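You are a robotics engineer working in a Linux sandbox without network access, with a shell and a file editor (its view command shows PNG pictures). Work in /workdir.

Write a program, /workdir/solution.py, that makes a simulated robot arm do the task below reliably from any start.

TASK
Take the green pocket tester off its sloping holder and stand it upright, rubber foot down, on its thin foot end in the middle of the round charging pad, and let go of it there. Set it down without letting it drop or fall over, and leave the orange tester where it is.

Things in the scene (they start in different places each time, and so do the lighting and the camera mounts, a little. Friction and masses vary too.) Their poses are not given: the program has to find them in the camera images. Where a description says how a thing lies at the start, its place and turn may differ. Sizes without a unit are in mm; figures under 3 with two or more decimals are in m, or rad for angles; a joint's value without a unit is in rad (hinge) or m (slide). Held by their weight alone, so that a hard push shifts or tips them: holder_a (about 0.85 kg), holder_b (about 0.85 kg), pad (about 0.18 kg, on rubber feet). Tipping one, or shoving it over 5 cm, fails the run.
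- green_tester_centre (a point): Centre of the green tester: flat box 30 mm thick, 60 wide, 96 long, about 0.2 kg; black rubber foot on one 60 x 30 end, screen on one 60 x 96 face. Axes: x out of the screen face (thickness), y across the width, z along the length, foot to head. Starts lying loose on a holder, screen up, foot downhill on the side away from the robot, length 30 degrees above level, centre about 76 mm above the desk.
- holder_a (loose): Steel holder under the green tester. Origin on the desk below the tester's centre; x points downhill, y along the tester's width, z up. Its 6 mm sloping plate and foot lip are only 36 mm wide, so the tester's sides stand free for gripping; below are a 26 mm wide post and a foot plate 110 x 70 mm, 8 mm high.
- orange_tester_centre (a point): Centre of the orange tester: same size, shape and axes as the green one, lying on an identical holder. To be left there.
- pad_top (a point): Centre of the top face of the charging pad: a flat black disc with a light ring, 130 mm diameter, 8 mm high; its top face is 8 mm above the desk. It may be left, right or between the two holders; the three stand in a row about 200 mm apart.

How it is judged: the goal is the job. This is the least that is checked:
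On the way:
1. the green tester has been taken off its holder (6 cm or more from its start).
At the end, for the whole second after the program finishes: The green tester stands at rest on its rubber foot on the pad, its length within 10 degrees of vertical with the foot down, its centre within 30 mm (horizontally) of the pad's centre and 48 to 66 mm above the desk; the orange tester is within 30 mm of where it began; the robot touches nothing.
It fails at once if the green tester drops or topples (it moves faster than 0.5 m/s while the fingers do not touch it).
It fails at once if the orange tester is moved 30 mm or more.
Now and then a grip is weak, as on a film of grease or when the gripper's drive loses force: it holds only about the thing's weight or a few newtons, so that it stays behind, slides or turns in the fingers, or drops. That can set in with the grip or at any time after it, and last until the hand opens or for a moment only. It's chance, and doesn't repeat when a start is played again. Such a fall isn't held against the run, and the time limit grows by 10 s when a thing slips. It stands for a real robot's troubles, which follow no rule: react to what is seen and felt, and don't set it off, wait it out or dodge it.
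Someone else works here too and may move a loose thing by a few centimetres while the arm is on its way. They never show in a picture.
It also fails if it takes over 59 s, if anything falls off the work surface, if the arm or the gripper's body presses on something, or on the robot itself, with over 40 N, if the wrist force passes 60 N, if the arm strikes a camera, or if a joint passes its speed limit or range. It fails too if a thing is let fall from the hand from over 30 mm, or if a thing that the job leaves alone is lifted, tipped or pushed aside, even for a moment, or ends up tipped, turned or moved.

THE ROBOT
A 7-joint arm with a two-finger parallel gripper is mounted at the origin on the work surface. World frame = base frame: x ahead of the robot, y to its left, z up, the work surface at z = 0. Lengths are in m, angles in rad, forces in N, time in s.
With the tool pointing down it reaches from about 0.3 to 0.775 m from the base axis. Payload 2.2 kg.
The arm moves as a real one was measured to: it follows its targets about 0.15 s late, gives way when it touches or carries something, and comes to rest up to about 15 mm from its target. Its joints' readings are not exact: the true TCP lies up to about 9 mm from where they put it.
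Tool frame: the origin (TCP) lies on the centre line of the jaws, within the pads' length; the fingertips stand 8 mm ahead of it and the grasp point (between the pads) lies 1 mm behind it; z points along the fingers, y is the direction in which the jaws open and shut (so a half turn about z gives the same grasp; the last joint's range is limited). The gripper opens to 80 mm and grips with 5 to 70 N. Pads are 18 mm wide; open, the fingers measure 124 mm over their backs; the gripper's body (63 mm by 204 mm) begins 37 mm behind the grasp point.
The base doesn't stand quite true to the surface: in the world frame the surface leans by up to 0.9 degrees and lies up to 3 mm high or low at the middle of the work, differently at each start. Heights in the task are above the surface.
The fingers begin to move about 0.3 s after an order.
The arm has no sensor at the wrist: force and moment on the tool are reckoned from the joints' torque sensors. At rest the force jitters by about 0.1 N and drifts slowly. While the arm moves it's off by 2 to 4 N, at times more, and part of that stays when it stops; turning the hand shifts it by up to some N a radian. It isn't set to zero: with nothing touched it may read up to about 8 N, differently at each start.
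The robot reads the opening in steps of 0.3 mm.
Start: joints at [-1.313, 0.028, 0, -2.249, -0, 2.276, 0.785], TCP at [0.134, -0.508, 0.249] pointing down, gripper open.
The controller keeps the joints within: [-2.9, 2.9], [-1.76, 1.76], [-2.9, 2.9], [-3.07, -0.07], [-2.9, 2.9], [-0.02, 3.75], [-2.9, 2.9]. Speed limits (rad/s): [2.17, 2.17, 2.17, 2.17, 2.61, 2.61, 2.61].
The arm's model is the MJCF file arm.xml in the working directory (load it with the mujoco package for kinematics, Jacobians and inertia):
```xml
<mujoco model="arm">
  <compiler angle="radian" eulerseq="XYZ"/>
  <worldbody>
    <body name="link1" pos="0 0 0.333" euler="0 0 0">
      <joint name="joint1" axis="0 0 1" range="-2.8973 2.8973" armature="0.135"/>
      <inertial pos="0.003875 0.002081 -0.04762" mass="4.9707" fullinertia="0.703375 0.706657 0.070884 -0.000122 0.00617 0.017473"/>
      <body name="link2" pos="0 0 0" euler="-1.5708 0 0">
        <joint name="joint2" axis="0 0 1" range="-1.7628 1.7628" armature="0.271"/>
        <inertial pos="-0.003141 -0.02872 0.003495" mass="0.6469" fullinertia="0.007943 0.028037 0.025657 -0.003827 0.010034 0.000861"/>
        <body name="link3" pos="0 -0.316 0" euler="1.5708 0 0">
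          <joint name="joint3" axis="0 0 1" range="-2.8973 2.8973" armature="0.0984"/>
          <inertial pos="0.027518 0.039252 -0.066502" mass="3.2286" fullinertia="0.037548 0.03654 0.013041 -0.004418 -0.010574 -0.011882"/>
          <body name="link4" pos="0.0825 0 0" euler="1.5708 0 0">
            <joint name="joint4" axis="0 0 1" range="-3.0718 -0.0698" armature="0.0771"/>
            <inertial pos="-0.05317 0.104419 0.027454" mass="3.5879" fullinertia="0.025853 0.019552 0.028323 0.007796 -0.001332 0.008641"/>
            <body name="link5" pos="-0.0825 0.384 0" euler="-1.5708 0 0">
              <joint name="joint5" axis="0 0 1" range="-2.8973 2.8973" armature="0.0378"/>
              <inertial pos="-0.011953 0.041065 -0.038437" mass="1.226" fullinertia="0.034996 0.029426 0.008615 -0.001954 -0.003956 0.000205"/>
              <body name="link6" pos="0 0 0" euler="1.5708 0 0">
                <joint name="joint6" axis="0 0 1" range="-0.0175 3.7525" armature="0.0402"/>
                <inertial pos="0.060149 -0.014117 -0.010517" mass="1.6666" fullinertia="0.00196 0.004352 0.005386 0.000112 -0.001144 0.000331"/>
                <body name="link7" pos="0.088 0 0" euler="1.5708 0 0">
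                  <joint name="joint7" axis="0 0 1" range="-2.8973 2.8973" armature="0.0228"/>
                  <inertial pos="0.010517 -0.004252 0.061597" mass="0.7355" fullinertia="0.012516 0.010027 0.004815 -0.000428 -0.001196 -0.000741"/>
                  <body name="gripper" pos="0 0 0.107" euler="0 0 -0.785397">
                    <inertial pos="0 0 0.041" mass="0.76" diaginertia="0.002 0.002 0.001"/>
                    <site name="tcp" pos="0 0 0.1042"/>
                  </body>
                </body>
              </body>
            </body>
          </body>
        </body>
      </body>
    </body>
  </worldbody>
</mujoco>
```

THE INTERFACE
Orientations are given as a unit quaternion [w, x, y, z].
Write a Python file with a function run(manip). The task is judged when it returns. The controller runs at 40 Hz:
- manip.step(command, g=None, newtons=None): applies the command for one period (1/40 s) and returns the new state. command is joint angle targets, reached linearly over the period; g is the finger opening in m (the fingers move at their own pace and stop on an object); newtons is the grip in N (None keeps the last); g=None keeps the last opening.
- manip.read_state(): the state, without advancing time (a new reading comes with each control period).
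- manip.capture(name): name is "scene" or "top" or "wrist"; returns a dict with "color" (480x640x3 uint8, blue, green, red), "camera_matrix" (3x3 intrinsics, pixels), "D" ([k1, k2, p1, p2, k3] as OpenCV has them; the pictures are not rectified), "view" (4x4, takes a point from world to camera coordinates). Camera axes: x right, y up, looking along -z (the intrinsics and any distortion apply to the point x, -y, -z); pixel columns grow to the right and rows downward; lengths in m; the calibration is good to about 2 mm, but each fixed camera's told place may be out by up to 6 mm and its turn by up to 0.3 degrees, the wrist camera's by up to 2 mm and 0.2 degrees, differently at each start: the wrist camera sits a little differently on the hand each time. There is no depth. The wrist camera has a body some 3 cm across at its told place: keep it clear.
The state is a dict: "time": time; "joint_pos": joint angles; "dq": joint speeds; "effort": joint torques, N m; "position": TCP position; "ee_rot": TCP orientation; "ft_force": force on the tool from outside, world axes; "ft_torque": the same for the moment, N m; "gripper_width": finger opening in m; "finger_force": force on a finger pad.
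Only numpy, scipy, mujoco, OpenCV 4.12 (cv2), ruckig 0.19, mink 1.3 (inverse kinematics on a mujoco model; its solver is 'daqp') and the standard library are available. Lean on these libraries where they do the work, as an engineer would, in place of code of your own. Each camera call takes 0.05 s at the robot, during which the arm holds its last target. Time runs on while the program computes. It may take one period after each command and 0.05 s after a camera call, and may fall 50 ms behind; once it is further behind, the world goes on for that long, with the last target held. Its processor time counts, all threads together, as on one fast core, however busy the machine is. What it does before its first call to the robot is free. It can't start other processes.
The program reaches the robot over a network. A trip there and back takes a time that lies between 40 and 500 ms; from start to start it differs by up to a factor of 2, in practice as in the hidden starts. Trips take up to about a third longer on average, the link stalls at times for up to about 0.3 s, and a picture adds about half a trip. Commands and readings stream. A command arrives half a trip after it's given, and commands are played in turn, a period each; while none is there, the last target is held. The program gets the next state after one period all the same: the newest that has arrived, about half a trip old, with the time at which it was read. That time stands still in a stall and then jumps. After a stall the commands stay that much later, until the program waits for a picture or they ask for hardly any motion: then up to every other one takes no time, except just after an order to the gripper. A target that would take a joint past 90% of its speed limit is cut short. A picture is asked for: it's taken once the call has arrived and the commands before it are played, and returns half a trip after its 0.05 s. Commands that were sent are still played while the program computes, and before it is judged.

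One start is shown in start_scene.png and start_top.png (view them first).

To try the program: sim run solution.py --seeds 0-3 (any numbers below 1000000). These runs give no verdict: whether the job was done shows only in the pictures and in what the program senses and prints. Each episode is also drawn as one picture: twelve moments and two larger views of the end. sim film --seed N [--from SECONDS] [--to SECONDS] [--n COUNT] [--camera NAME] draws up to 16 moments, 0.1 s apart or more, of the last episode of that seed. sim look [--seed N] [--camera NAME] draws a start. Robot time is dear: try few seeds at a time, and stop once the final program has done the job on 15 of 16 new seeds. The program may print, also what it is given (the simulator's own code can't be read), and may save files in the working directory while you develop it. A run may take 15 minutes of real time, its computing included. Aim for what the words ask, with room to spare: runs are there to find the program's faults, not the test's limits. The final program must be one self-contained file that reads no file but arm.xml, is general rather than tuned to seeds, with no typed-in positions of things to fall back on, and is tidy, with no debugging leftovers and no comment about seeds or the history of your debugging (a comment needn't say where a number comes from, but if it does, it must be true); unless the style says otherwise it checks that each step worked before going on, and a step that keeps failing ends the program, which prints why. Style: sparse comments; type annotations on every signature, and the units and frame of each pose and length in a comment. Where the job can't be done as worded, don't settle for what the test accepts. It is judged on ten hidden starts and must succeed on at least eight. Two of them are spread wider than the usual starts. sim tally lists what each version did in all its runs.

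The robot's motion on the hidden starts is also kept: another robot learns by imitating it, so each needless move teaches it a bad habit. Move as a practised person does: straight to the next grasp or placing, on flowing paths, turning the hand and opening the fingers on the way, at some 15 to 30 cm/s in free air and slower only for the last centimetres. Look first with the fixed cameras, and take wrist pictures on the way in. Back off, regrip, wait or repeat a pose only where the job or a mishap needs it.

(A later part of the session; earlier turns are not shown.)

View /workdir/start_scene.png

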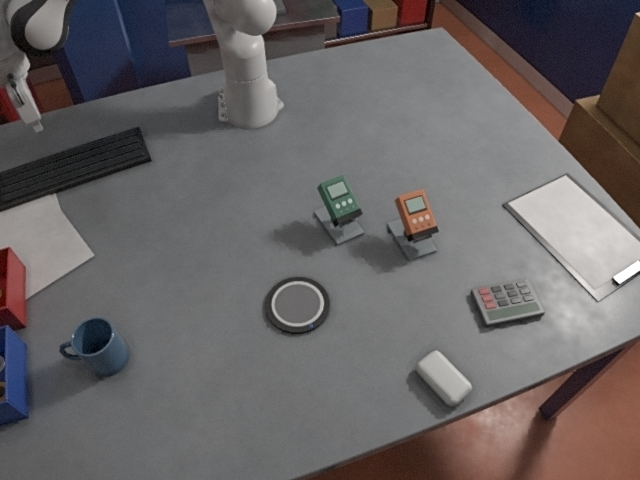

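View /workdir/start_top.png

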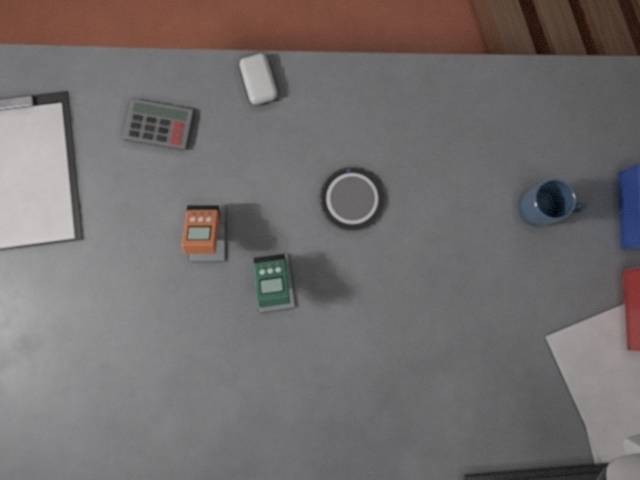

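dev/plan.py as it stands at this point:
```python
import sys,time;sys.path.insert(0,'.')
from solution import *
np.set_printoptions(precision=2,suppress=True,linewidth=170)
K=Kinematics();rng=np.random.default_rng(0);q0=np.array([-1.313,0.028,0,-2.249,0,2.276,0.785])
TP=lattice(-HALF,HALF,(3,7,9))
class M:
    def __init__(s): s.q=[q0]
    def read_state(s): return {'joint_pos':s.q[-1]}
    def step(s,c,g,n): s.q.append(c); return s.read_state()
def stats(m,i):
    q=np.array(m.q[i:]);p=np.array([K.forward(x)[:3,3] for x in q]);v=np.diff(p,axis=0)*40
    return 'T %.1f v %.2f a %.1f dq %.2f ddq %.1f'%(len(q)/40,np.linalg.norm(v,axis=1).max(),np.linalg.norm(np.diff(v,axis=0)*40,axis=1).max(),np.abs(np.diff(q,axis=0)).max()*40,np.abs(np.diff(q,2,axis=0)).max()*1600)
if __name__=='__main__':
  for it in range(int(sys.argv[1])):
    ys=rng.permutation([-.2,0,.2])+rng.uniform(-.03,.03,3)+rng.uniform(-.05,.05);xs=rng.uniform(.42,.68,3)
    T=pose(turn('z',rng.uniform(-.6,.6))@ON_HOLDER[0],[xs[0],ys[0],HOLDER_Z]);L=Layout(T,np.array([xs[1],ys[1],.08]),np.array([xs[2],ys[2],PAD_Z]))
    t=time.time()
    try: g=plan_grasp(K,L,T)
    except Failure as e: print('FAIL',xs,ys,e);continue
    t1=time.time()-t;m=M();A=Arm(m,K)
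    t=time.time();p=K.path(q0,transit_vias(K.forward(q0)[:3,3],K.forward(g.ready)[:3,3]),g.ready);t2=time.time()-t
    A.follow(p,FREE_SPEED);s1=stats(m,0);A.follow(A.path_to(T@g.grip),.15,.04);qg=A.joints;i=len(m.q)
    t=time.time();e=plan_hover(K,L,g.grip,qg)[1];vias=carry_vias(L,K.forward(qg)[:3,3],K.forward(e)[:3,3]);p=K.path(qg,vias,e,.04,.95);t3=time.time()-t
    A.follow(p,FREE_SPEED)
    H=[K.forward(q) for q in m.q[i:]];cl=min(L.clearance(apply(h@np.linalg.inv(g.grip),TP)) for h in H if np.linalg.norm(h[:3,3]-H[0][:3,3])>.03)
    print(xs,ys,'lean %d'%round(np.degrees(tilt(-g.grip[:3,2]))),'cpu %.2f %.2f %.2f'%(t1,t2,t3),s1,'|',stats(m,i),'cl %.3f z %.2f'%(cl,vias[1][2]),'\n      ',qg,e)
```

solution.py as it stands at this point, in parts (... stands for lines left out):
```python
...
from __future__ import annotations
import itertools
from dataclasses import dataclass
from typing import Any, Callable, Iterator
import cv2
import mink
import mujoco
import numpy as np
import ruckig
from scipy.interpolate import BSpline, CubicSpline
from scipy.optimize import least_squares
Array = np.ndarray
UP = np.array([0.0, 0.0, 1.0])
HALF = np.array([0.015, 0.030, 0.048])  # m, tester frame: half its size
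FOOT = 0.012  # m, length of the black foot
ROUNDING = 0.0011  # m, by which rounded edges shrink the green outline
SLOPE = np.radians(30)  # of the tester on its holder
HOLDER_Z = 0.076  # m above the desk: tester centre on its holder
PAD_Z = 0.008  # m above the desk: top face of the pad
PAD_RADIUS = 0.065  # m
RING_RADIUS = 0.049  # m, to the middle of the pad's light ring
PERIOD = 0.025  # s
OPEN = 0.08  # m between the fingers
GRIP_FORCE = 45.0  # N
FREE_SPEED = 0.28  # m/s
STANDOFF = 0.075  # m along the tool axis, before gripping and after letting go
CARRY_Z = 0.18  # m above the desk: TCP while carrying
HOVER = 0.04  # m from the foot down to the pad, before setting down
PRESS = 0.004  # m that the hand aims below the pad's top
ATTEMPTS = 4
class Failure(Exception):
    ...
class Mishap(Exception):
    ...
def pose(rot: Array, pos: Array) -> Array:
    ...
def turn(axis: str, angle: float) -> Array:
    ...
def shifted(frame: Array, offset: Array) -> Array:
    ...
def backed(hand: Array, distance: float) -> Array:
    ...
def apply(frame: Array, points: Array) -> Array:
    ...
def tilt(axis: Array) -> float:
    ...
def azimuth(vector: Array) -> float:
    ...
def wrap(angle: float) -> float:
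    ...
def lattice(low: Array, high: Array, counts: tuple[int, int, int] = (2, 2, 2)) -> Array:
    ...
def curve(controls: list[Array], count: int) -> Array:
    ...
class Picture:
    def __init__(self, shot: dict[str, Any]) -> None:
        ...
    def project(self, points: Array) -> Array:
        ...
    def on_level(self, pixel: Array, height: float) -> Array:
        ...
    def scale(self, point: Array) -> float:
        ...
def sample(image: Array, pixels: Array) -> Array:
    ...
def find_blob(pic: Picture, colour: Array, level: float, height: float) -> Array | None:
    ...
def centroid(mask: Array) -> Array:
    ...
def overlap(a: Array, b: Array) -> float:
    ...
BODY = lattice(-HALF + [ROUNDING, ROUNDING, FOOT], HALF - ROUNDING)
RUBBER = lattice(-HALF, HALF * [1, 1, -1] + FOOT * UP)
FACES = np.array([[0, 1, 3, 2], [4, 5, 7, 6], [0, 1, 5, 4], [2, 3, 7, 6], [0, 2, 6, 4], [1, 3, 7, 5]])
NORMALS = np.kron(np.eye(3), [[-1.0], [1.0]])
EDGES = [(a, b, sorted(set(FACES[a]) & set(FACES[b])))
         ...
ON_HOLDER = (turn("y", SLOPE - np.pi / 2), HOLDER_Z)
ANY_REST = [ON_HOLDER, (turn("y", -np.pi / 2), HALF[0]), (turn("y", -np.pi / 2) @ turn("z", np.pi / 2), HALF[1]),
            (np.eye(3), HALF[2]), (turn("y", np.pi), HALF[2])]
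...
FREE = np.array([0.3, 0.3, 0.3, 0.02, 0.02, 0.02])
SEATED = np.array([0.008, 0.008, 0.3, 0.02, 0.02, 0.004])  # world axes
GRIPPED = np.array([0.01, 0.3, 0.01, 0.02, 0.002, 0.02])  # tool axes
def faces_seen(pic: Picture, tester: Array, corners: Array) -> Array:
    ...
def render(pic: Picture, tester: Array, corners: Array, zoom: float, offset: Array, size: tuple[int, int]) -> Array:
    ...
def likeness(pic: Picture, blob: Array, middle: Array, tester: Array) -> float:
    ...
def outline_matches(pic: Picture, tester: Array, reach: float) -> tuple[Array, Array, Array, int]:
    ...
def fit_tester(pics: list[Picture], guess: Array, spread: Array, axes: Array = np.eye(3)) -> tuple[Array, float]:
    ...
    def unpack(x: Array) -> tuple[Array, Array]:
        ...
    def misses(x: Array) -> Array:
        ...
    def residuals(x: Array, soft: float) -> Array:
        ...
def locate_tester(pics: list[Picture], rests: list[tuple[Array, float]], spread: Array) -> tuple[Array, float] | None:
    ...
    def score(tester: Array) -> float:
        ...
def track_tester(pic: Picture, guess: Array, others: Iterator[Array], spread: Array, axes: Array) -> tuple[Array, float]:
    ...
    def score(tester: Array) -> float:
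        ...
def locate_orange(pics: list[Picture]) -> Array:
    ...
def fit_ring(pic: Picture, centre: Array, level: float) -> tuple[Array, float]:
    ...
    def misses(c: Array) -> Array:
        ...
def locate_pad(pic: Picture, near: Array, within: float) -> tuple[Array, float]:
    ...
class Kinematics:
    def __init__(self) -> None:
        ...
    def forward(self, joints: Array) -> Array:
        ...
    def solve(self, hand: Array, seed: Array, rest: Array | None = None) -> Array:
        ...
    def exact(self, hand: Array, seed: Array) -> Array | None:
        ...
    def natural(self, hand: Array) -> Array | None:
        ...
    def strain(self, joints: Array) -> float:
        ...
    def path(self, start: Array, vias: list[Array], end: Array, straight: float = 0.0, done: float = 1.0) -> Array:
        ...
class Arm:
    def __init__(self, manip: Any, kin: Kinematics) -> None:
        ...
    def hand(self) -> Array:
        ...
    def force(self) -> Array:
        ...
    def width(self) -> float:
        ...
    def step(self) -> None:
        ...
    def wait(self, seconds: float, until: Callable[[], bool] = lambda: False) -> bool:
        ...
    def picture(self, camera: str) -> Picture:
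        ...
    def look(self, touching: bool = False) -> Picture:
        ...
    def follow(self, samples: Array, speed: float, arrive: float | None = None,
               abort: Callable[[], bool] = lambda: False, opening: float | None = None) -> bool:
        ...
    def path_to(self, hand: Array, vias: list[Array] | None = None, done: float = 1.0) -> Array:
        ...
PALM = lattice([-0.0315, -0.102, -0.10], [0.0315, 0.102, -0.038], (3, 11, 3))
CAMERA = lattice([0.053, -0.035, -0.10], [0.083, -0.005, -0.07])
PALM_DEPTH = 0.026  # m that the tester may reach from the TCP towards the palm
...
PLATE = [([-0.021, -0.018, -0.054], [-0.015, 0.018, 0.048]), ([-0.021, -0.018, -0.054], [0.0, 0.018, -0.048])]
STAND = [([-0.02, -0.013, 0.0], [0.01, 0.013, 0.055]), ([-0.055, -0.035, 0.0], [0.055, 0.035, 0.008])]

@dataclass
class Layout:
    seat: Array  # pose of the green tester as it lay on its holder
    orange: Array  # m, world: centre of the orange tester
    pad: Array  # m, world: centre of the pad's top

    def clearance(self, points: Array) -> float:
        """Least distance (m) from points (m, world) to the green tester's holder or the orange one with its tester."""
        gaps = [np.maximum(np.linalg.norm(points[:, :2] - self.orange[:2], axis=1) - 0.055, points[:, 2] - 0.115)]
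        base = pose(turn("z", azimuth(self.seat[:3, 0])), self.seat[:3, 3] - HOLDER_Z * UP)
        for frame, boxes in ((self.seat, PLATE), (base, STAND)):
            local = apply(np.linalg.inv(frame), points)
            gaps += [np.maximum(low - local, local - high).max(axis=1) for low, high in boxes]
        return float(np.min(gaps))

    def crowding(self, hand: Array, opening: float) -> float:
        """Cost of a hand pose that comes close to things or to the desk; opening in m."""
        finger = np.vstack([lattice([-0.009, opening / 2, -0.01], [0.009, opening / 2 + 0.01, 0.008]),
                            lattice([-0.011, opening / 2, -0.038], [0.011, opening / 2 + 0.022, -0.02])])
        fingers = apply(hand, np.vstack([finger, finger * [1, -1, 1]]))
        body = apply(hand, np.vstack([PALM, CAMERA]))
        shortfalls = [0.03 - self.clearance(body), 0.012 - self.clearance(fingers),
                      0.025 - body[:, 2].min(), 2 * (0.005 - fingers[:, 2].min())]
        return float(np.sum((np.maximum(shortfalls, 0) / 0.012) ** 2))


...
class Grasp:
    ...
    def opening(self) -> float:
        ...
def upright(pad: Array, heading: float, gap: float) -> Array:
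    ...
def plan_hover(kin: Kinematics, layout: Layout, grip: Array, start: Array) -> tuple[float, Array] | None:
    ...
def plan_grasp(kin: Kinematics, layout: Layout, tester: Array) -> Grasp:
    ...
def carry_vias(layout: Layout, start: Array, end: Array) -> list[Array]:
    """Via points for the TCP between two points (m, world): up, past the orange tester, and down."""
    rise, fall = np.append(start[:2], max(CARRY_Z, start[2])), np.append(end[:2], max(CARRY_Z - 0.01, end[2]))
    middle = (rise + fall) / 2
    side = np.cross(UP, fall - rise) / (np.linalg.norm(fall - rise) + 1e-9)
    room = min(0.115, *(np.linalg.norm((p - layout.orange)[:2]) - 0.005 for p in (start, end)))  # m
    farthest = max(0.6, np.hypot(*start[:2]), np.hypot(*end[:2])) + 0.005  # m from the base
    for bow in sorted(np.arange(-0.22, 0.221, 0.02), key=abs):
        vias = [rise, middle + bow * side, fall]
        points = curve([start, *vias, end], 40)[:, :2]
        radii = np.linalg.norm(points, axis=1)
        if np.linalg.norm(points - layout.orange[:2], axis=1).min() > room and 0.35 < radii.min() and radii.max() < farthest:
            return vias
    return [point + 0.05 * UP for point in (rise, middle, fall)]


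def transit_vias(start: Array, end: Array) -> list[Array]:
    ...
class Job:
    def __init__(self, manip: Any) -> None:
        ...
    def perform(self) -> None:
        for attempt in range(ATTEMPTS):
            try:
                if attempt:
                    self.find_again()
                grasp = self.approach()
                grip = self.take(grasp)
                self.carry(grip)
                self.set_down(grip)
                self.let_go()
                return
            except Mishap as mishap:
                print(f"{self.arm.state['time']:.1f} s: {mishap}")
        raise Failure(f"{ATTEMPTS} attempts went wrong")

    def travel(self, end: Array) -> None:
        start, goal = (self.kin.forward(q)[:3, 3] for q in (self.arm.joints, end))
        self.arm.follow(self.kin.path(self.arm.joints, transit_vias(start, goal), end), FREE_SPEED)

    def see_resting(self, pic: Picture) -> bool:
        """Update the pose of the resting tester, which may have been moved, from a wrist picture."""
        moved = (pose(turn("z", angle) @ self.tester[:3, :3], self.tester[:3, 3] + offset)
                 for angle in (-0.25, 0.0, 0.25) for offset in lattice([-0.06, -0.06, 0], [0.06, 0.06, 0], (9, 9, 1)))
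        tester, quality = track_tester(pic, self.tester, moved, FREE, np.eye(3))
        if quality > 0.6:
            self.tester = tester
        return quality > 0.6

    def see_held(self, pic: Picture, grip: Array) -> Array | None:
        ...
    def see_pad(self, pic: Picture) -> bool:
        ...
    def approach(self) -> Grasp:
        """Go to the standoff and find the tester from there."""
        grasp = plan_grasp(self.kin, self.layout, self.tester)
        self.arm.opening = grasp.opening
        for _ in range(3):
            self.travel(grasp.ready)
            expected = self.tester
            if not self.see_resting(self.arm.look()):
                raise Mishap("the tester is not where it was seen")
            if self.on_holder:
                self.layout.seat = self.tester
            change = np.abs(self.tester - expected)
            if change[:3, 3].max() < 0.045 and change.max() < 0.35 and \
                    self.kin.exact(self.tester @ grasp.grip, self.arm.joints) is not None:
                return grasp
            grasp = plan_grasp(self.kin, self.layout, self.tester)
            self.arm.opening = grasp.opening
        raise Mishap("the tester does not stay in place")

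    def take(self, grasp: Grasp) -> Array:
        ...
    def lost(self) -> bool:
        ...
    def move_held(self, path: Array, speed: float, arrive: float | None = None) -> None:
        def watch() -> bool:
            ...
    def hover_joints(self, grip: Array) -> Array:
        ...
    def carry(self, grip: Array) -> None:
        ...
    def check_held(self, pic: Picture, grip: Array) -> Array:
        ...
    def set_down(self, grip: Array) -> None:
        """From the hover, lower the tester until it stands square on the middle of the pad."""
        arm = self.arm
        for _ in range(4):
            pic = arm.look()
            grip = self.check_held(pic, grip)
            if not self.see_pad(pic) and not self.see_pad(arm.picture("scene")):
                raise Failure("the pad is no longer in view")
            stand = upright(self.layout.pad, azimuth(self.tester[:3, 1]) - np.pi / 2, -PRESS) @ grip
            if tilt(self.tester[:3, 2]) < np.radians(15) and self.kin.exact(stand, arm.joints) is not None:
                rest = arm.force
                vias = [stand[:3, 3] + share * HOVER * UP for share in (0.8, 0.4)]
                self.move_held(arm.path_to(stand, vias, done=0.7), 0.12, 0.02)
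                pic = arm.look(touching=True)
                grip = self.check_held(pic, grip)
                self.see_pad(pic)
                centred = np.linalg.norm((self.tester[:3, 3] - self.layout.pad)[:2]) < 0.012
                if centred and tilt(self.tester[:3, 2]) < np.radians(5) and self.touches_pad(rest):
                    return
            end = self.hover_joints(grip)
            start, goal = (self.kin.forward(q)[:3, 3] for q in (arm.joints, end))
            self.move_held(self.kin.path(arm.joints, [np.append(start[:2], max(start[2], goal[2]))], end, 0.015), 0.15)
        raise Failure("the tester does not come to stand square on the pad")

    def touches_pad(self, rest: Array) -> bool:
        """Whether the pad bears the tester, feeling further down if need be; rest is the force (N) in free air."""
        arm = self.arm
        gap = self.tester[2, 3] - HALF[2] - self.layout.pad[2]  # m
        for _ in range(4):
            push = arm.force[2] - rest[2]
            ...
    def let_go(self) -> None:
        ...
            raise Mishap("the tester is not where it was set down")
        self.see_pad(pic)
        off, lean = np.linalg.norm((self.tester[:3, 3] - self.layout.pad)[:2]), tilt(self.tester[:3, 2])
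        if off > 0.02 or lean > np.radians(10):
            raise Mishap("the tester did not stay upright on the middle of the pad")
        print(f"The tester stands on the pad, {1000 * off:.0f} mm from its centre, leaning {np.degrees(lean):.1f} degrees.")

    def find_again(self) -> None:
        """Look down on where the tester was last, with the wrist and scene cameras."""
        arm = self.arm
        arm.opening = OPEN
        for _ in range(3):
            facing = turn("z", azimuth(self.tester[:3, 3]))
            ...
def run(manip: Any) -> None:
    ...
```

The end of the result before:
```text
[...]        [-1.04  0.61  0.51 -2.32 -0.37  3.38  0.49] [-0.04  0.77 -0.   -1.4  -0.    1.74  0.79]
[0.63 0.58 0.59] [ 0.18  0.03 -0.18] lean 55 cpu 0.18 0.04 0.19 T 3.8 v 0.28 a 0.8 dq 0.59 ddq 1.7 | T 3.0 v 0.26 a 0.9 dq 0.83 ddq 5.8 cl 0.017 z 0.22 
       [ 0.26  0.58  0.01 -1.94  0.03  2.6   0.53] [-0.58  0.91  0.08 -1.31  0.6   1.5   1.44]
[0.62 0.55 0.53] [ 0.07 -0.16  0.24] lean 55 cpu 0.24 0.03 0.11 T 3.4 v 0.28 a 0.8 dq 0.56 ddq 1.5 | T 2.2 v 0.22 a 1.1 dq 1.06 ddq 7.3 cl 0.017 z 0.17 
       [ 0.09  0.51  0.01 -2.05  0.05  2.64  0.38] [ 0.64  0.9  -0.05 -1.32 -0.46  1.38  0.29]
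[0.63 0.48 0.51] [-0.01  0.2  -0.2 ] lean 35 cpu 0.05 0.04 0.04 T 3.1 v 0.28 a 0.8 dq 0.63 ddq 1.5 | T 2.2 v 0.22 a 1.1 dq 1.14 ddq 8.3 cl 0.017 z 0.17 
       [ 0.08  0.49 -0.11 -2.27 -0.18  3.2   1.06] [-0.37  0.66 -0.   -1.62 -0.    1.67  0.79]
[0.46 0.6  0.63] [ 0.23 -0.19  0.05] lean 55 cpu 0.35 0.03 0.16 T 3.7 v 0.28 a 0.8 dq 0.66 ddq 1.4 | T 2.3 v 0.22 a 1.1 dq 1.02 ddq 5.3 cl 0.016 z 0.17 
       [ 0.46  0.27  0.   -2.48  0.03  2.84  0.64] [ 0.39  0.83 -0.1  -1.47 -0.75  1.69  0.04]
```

```bash
cd /workdir; python - <<'E'
s=open('solution.py').read()
s=s.replace('''    def clearance(self, points: Array) -> float:
        """Least distance (m) from points (m, world) to the green tester's holder or the orange one with its tester."""
        gaps = [np.maximum(np.linalg.norm(points[:, :2] - self.orange[:2], axis=1) - 0.055, points[:, 2] - 0.115)]
        base =''','''    def orange_gap(self, points: Array) -> float:
        """Least distance (m) from points (m, world) to a cylinder round the orange tester and its holder."""
        beside = np.linalg.norm(points[:, :2] - self.orange[:2], axis=1) - 0.055
        return float(np.maximum(beside, points[:, 2] - 0.115).min())

    def holder_gap(self, points: Array) -> float:
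        """Least distance (m) from points (m, world) to the green tester's holder."""
        gaps = []
        base =''')
s=s.replace('''        shortfalls = [0.03 - self.clearance(body), 0.012 - self.clearance(fingers),
''','''        both = np.vstack([body, fingers])
        shortfalls = [0.03 - self.orange_gap(both), 0.015 - self.holder_gap(both),
''')
s=s.replace("np.arange(-0.22, 0.221, 0.02)","np.linspace(-0.16, 0.16, 17)")
open('solution.py','w').write(s)
s=open('dev/plan.py').read()
s=s.replace("cl=min(L.clearance(","co=min(L.orange_gap(np.vstack([apply(h@np.linalg.inv(g.grip),TP),apply(h,PALM)])) for h in H);cl=min(L.holder_gap(").replace("'cl %.3f z %.2f'%(cl,","'co %.3f cl %.3f z %.2f'%(co,cl,").replace(">.03)",">.045)").replace("'\\n      ',qg,e","qg[[2,4,5]],e[[3,4,6]]")
open('dev/plan.py','w').write(s)
E
OMP_NUM_THREADS=1 python dev/plan.py 30
cat > dev/dbg.py <<'E'

def _trace(cls,name,fmt):
    f=getattr(cls,name)
    def g(self,*a,**k):
        r=f(self,*a,**k); print('%5.2f %s %s'%(self.arm.state['time'],name,fmt(self,r))); return r
    setattr(cls,name,g)
_T=lambda s:'%s tilt %.1f'%((1000*s.tester[:3,3]).round(1),np.degrees(tilt(s.tester[:3,2])))
_trace(Job,'__init__',lambda s,r:_T(s)+' pad %s orange %s'%((1000*s.layout.pad).round(),(1000*s.layout.orange).round()))
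_trace(Job,'see_resting',lambda s,r:'%s %s'%(r,_T(s)))
_trace(Job,'see_held',lambda s,r:'%s F %s w %.1f ff %.0f '%(_T(s),s.arm.force.round(1),1000*s.arm.width,s.arm.state['finger_force'])+('None' if r is None else '%s lean %.1f'%((1000*r[:3,3]).round(1),np.degrees(np.arctan2(-r[0,2],-r[2,2])))))
_trace(Job,'see_pad',lambda s,r:'%s %s'%(r,(1000*s.layout.pad).round(1)))
_trace(Job,'touches_pad',lambda s,r:'%s %s'%(r,s.arm.force.round(1)))
_trace(Job,'find_again',lambda s,r:_T(s))
E
cat > dev/go.sh <<'E'
cd /workdir; cat solution.py dev/dbg.py $2 dev/wrap.py > dev/p.py; sim run dev/p.py --seeds $1
E
sh dev/go.sh 2-5
```

```text
[0.58 0.61 0.56] [ 0.21 -0.19  0.06] lean 35 cpu 0.05 0.03 0.04 T 3.7 v 0.28 a 0.8 dq 0.57 ddq 1.8 | T 2.2 v 0.22 a 1.0 dq 1.15 ddq 8.3 co 0.095 cl 0.022 z 0.17 [0.2  0.39 3.2 ] [-1.55 -0.    0.79]
[0.47 0.64 0.56] [ 0.19  0.04 -0.21] lean 55 cpu 0.25 0.03 0.13 T 3.5 v 0.28 a 0.8 dq 0.69 ddq 1.4 | T 2.7 v 0.25 a 1.0 dq 0.91 ddq 4.5 co 0.037 cl 0.028 z 0.17 [-0.02 -0.15  2.81] [-1.44 -0.61  0.17]
[0.58 0.52 0.68] [-0.21  0.19  0.02] lean 45 cpu 0.43 0.02 0.14 T 2.8 v 0.25 a 0.8 dq 0.76 ddq 1.8 | T 2.3 v 0.23 a 1.0 dq 0.91 ddq 6.2 co 0.050 cl 0.030 z 0.17 [0.08 0.42 2.7 ] [-1.31 -0.62 -0.08]
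[0.61 0.56 0.5 ] [-0.23  0.17 -0.04] lean 45 cpu 0.07 0.03 0.03 T 2.6 v 0.27 a 0.8 dq 0.49 ddq 1.3 | T 2.1 v 0.22 a 1.1 dq 1.13 ddq 7.8 co 0.065 cl 0.027 z 0.17 [0.06 0.21 2.85] [-1.68 -0.    0.79]
[0.51 0.52 0.65] [ 0.   -0.19  0.2 ] lean 45 cpu 0.34 0.02 0.11 T 3.0 v 0.28 a 0.8 dq 0.65 ddq 1.5 | T 2.4 v 0.22 a 0.8 dq 1.07 ddq 10.9 co 0.045 cl 0.027 z 0.17 [-0.12 -0.53  3.06] [-1.3   0.62  1.65]
[0.65 0.44 0.51] [-0.05 -0.21  0.19] lean 25 cpu 0.05 0.04 0.04 T 3.4 v 0.27 a 0.8 dq 1.19 ddq 7.9 | T 2.4 v 0.23 a 1.2 dq 1.07 ddq 7.9 co 0.074 cl 0.017 z 0.17 [-0.46  0.26  3.35] [-1.86 -0.    0.79]
[0.47 0.44 0.57] [ 0.21 -0.23 -0.04] lean 55 cpu 0.14 0.02 0.07 T 3.6 v 0.28 a 0.8 dq 0.69 ddq 1.4 | T 2.4 v 0.22 a 1.0 dq 1.07 ddq 6.1 co 0.063 cl 0.028 z 0.17 [-0.02 -0.14  2.79] [-1.37  0.46  1.27]
[0.58 0.66 0.53] [ 0.14 -0.01 -0.25] lean 35 cpu 0.14 0.03 0.05 T 3.5 v 0.28 a 0.8 dq 0.60 ddq 1.5 | T 2.7 v 0.24 a 1.0 dq 0.95 ddq 7.5 co 0.008 cl 0.030 z 0.17 [0.28 0.82 3.15] [-1.41 -0.    0.79]
[0.62 0.55 0.56] [ 0.2   0.03 -0.18] lean 55 cpu 0.14 0.03 0.11 T 3.8 v 0.28 a 0.8 dq 0.60 ddq 1.7 | T 3.0 v 0.26 a 0.9 dq 0.85 ddq 4.6 co 0.027 cl 0.027 z 0.22 [0.   0.   2.61] [-1.5   0.61  1.38]
[0.61 0.66 0.67] [ 0.18 -0.23 -0.01] lean 45 cpu 0.38 0.03 0.12 T 3.7 v 0.28 a 0.8 dq 0.66 ddq 1.5 | T 2.2 v 0.23 a 1.0 dq 0.97 ddq 6.5 co 0.053 cl 0.029 z 0.17 [-0.08 -0.39  2.7 ] [-1.36  0.63  1.64]
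[0.65 0.63 0.54] [ 0.28  0.07 -0.17] lean 45 cpu 0.12 0.03 0.07 T 4.0 v 0.28 a 0.8 dq 0.65 ddq 2.1 | T 2.8 v 0.27 a 1.1 dq 0.93 ddq 4.8 co 0.012 cl 0.028 z 0.17 [-0.07 -0.28  2.63] [-1.4   0.27  1.12]
[0.66 0.43 0.61] [ 0.02  0.18 -0.2 ] lean 35 cpu 0.09 0.04 0.08 T 3.3 v 0.28 a 0.8 dq 0.53 ddq 1.6 | T 2.2 v 0.22 a 1.0 dq 1.11 ddq 7.6 co 0.092 cl 0.026 z 0.17 [0.09 0.16 3.13] [-1.29 -0.33  0.22]
[0.66 0.44 0.64] [ 0.21 -0.03 -0.18] lean 35 cpu 0.52 0.04 0.11 T 3.9 v 0.28 a 0.8 dq 0.68 ddq 1.8 | T 2.6 v 0.26 a 1.1 dq 0.73 ddq 5.9 co 0.098 cl 0.030 z 0.17 [-0.15 -0.62  2.7 ] [-1.32  0.43  1.53]
[0.65 0.48 0.45] [-0.2  -0.02  0.16] lean 35 cpu 0.03 0.03 0.05 T 2.7 v 0.28 a 0.8 dq 0.52 ddq 1.4 | T 2.6 v 0.27 a 1.2 dq 0.92 ddq 6.7 co 0.039 cl 0.028 z 0.17 [0.03 0.05 3.11] [-1.95 -0.    0.79]
[0.53 0.63 0.58] [ 0.18 -0.2  -0.02] lean 45 cpu 0.16 0.03 0.05 T 3.6 v 0.28 a 0.8 dq 0.61 ddq 1.4 | T 2.2 v 0.22 a 0.8 dq 1.15 ddq 6.1 co 0.053 cl 0.025 z 0.17 [0.07 0.26 3.02] [-1.33 -0.27  0.44]
[0.53 0.66 0.43] [-0.03 -0.23  0.19] lean 55 cpu 0.13 0.03 0.04 T 3.0 v 0.27 a 0.8 dq 0.56 ddq 1.4 | T 2.2 v 0.23 a 1.2 dq 1.13 ddq 6.5 co 0.080 cl 0.026 z 0.17 [0.01 0.1  2.8 ] [-1.67 -0.    0.79]
[0.59 0.49 0.6 ] [-0.02  0.13 -0.25] lean 55 cpu 0.27 0.03 0.11 T 3.1 v 0.27 a 0.8 dq 0.53 ddq 1.3 | T 2.1 v 0.23 a 1.1 dq 1.04 ddq 5.8 co 0.024 cl 0.026 z 0.17 [0.02 0.09 2.69] [-1.37 -0.73 -0.  ]
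[0.55 0.67 0.62] [ 0.21 -0.23 -0.01] lean 45 cpu 0.29 0.03 0.10 T 3.7 v 0.28 a 0.8 dq 0.67 ddq 1.4 | T 2.4 v 0.22 a 1.0 dq 1.02 ddq 7.2 co 0.066 cl 0.028 z 0.17 [-0.09 -0.43  2.87] [-1.43  0.53  1.45]
[0.68 0.5  0.47] [ 0.21 -0.19 -0.01] lean 35 cpu 0.03 0.03 0.03 T 3.8 v 0.28 a 0.8 dq 0.55 ddq 1.7 | T 2.2 v 0.25 a 1.2 dq 1.01 ddq 7.8 co 0.051 cl 0.020 z 0.17 [0.09 0.18 3.03] [-2.06 -0.25  0.51]
[0.64 0.48 0.46] [ 0.03 -0.15  0.25] lean 35 cpu 0.03 0.03 0.03 T 3.3 v 0.28 a 0.8 dq 0.51 ddq 1.8 | T 2.3 v 0.24 a 1.2 dq 1.08 ddq 8.5 co 0.057 cl 0.027 z 0.17 [0.14 0.26 3.16] [-1.77 -0.    0.79]
[0.57 0.47 0.56] [-0.01  0.2  -0.17] lean 35 cpu 0.05 0.03 0.03 T 3.0 v 0.28 a 0.9 dq 0.65 ddq 4.3 | T 2.3 v 0.21 a 1.0 dq 1.17 ddq 7.0 co 0.059 cl 0.024 z 0.17 [0.13 0.2  3.3 ] [-1.45 -0.    0.79]
[0.67 0.57 0.5 ] [ 0.26 -0.17 -0.  ] lean 45 cpu 0.10 0.04 0.04 T 4.0 v 0.28 a 0.8 dq 0.65 ddq 2.2 | T 2.4 v 0.24 a 1.1 dq 0.90 ddq 7.4 co 0.038 cl 0.026 z 0.17 [-0.07 -0.27  2.59] [-1.76 -0.28  0.5 ]
[0.44 0.55 0.61] [ 0.23 -0.15  0.05] lean 55 cpu 0.27 0.04 0.15 T 3.6 v 0.28 a 0.8 dq 0.71 ddq 1.5 | T 2.8 v 0.22 a 0.8 dq 0.93 ddq 6.2 co 0.139 cl 0.029 z 0.17 [-0.02 -0.19  2.79] [-1.33 -0.6   0.13]
[0.65 0.54 0.66] [ 0.16  0.   -0.24] lean 35 cpu 0.38 0.03 0.14 T 3.6 v 0.28 a 0.8 dq 0.57 ddq 1.6 | T 2.5 v 0.26 a 1.1 dq 0.88 ddq 5.1 co 0.025 cl 0.026 z 0.17 [0.06 0.1  3.13] [-1.3  -0.5  -0.16]
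[0.55 0.46 0.6 ] [ 0.19 -0.21  0.04] lean 45 cpu 0.23 0.03 0.09 T 3.6 v 0.28 a 0.8 dq 0.66 ddq 1.4 | T 2.2 v 0.22 a 0.9 dq 1.11 ddq 7.3 co 0.117 cl 0.027 z 0.17 [-0.09 -0.43  2.9 ] [-1.4   0.4   1.29]
[0.57 0.47 0.63] [-0.24  0.16 -0.02] lean 45 cpu 0.35 0.03 0.10 T 2.5 v 0.27 a 0.8 dq 0.53 ddq 1.4 | T 2.4 v 0.22 a 1.0 dq 1.00 ddq 7.0 co 0.075 cl 0.027 z 0.17 [0.07 0.28 2.89] [-1.38 -0.52  0.11]
[0.63 0.58 0.59] [ 0.18  0.03 -0.18] lean 55 cpu 0.10 0.03 0.12 T 3.8 v 0.28 a 0.8 dq 0.59 ddq 1.7 | T 3.0 v 0.26 a 0.9 dq 0.83 ddq 5.8 co 0.014 cl 0.027 z 0.22 [0.01 0.03 2.6 ] [-1.31  0.6   1.44]
[0.62 0.55 0.53] [ 0.07 -0.16  0.24] lean 45 cpu 0.14 0.04 0.09 T 3.4 v 0.28 a 0.8 dq 0.55 ddq 1.3 | T 2.2 v 0.22 a 1.0 dq 1.12 ddq 8.1 co 0.064 cl 0.026 z 0.17 [0.06 0.24 2.89] [-1.34 -0.27  0.44]
[0.63 0.48 0.51] [-0.01  0.2  -0.2 ] lean 35 cpu 0.03 0.03 0.03 T 3.1 v 0.28 a 0.8 dq 0.63 ddq 1.5 | T 2.2 v 0.22 a 1.1 dq 1.14 ddq 8.3 co 0.062 cl 0.026 z 0.17 [-0.11 -0.18  3.2 ] [-1.62 -0.    0.79]
[0.46 0.6  0.63] [ 0.23 -0.19  0.05] lean 45 cpu 0.30 0.03 0.11 T 3.6 v 0.27 a 0.8 dq 0.68 ddq 1.6 | T 2.4 v 0.21 a 0.9 dq 1.11 ddq 5.7 co 0.169 cl 0.026 z 0.17 [0.06 0.21 3.11] [-1.35 -0.52  0.1 ]
seed 2: ran (14.55 s, 0.56 s of it while the program computed)
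  peaks (forces smoothed over 0.04 s; joint_speed as a share of its limit): {'wrist_N': 12.93, 'joint_speed': 0.35}; upsets: ['pad was moved 19 mm at 8.4 s']
  printed:
     0.44 __init__ [ 521.5 -186.7   75.7] tilt 60.0 pad [600. 247.   8.] orange [541.  45.  81.]
     3.63 see_resting True [ 521.6 -193.9   78.7] tilt 61.4
     5.67 see_held [ 520.2 -192.3   81.2] tilt 60.3 F [-1.1  1.6 -0.2] w 60.9 ff 44 [ 0.1 -3.6 20.6] lean 54.4
     9.32 see_held [599.  253.4  84.5] tilt 3.5 F [-3.8 -0.4 -6.5] w 60.9 ff 44 [ 1.2 -2.9 22.9] lean 54.8
     9.32 see_pad False [599.8 246.6   8. ]
     9.55 see_pad True [611. 239.   8.]
    11.16 see_held [608.2 235.8  69.7] tilt 0.6 F [-8.4 -1.2  7.7] w 59.9 ff 45 [ 2.6 -0.8 22.1] lean 56.1
    11.16 see_pad False [611. 239.   8.]
    11.16 touches_pad True [-8.4 -1.2  7.7]
    13.13 see_resting True [609.1 236.   69.1] tilt 2.5
    13.13 see_pad True [628.  239.   25.7]
    The tester stands on the pad, 19 mm from its centre, leaning 2.5 degrees.
    /workdir/data/run_216785_8312.pkl
seed 3: ran (23.67 s, 0.49 s of it while the program computed)
  peaks (forces smoothed over 0.04 s; joint_speed as a share of its limit): {'wrist_N': 4.28, 'joint_speed': 0.58}; upsets: ['pad was moved 25 mm at 2.0 s']
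  printed:
     0.47 __init__ [555.8  49.5  73.2] tilt 60.0 pad [ 430. -184.    8.] orange [591. 145.  81.]
     5.33 see_resting True [560.9  54.3  82.5] tilt 61.3
     7.25 see_held [560.   53.9  81.4] tilt 60.0 F [-1.5  1.1  1.5] w 59.9 ff 45 [ 4.1 -2.2 25.7] lean 23.8
    8.5 s: the tester slipped out of the fingers
    10.37 find_again [560.7  44.4  83.6] tilt 58.7
    12.07 see_resting True [559.   48.7  81.9] tilt 59.8
    14.00 see_held [556.8  49.3  81.9] tilt 60.5 F [-1.9  1.1  0.6] w 59.9 ff 45 [ 7.5 -1.2 24.5] lean 35.6
    17.01 see_held [ 430.3 -200.4   85.3] tilt 4.5 F [-1.7  1.4 -2.2] w 59.9 ff 45 [11.6  1.5 26.1] lean 35.8
    17.01 see_pad True [ 416.6 -167.5    3.2]
    18.88 see_held [ 416.3 -164.2   57.5] tilt 1.2 F [ 2.4 -1.8 -0. ] w 59.9 ff 45 [ 7.3 -1.1 24.1] lean 36.4
    18.88 see_pad True [ 419.4 -169.4    7.8]
    20.15 touches_pad True [ 2.6 -1.8  3.7]
    22.24 see_resting True [ 414.2 -165.7   55.5] tilt 1.2
    22.24 see_pad True [ 418.  -171.4    6.5]
    The tester stands on the pad, 7 mm from its centre, leaning 1.2 degrees.
    /workdir/data/run_216798_31740.pkl
seed 4: ran (14.12 s, 0.58 s of it while the program computed)
  peaks (forces smoothed over 0.04 s; joint_speed as a share of its limit): {'wrist_N': 5.59, 'joint_speed': 0.31}
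  printed:
     0.42 __init__ [ 574.8 -267.2   76.3] tilt 60.0 pad [675. 202.   8.] orange [545.  23.  81.]
     3.38 see_resting True [ 583.  -270.8   85. ] tilt 58.5
     5.39 see_held [ 582.1 -269.4   85.7] tilt 59.3 F [-0.3 -0.3  0.1] w 59.9 ff 45 [ 3.9 -0.9 22.3] lean 45.7
     8.78 see_held [676.1 200.7  84.7] tilt 3.3 F [-2.4 -2.6 -4.7] w 59.9 ff 45 [ 5.1  2.3 25. ] lean 46.5
     8.78 see_pad False [675.  202.2   8. ]
     9.03 see_pad True [672.3 203.3   8. ]
    10.54 see_held [673.7 201.9  61.2] tilt 0.1 F [-4.1 -2.2  1.7] w 59.9 ff 45 [ 3.5 -0.9 22.1] lean 46.1
    10.54 see_pad False [672.3 203.3   8. ]
    10.54 touches_pad True [-4.1 -2.2  1.7]
    12.64 see_resting True [673.  201.2  58. ] tilt 1.6
    12.64 see_pad False [672.3 203.3   8. ]
    The tester stands on the pad, 2 mm from its centre, leaning 1.6 degrees.
    /workdir/data/run_216778_12367.pkl
seed 5: ran (16.5 s, 0.71 s of it while the program computed)
  peaks (forces smoothed over 0.04 s; joint_speed as a share of its limit): {'wrist_N': 3.08, 'joint_speed': 0.39}
  printed:
     0.73 __init__ [422.8 183.6  72.5] tilt 59.9 pad [451. -92.   8.] orange [ 569. -206.   81.]
     4.76 see_resting True [431.6 182.1  82.1] tilt 60.8
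     6.81 see_held [427.5 183.3  80.2] tilt 59.4 F [-2.1 -5.   0.1] w 61.6 ff 44 [ 5.1 -1.8 20. ] lean 53.7
     9.77 see_held [456.4 -89.5  84.1] tilt 3.7 F [ 2.6 -3.1 -1. ] w 61.6 ff 44 [ 4.4 -4.3 21.6] lean 50.8
     9.77 see_pad True [461.6 -92.2  10.7]
    11.47 see_held [462.5 -95.2  64.6] tilt 3.0 F [ 3.1 -3.1 -0.8] w 61.6 ff 44 [ 2.6 -1.5 20.1] lean 49.9
    11.47 see_pad True [464.8 -88.5  13. ]
    13.01 touches_pad True [ 1.1 -3.   1.9]
    15.06 see_resting True [461.8 -95.7  58.2] tilt 2.6
    15.06 see_pad True [462.3 -94.8  10.4]
    The tester stands on the pad, 1 mm from its centre, leaning 2.6 degrees.
    /workdir/data/run_216782_24245.pkl
seed 2 drawn, picture: /workdir/pics/film_8_2.png
seed 3 drawn, picture: /workdir/pics/film_8_3.png
seed 4 drawn, picture: /workdir/pics/film_8_4.png
seed 5 drawn, picture: /workdir/pics/film_8_5.png
4 run
```

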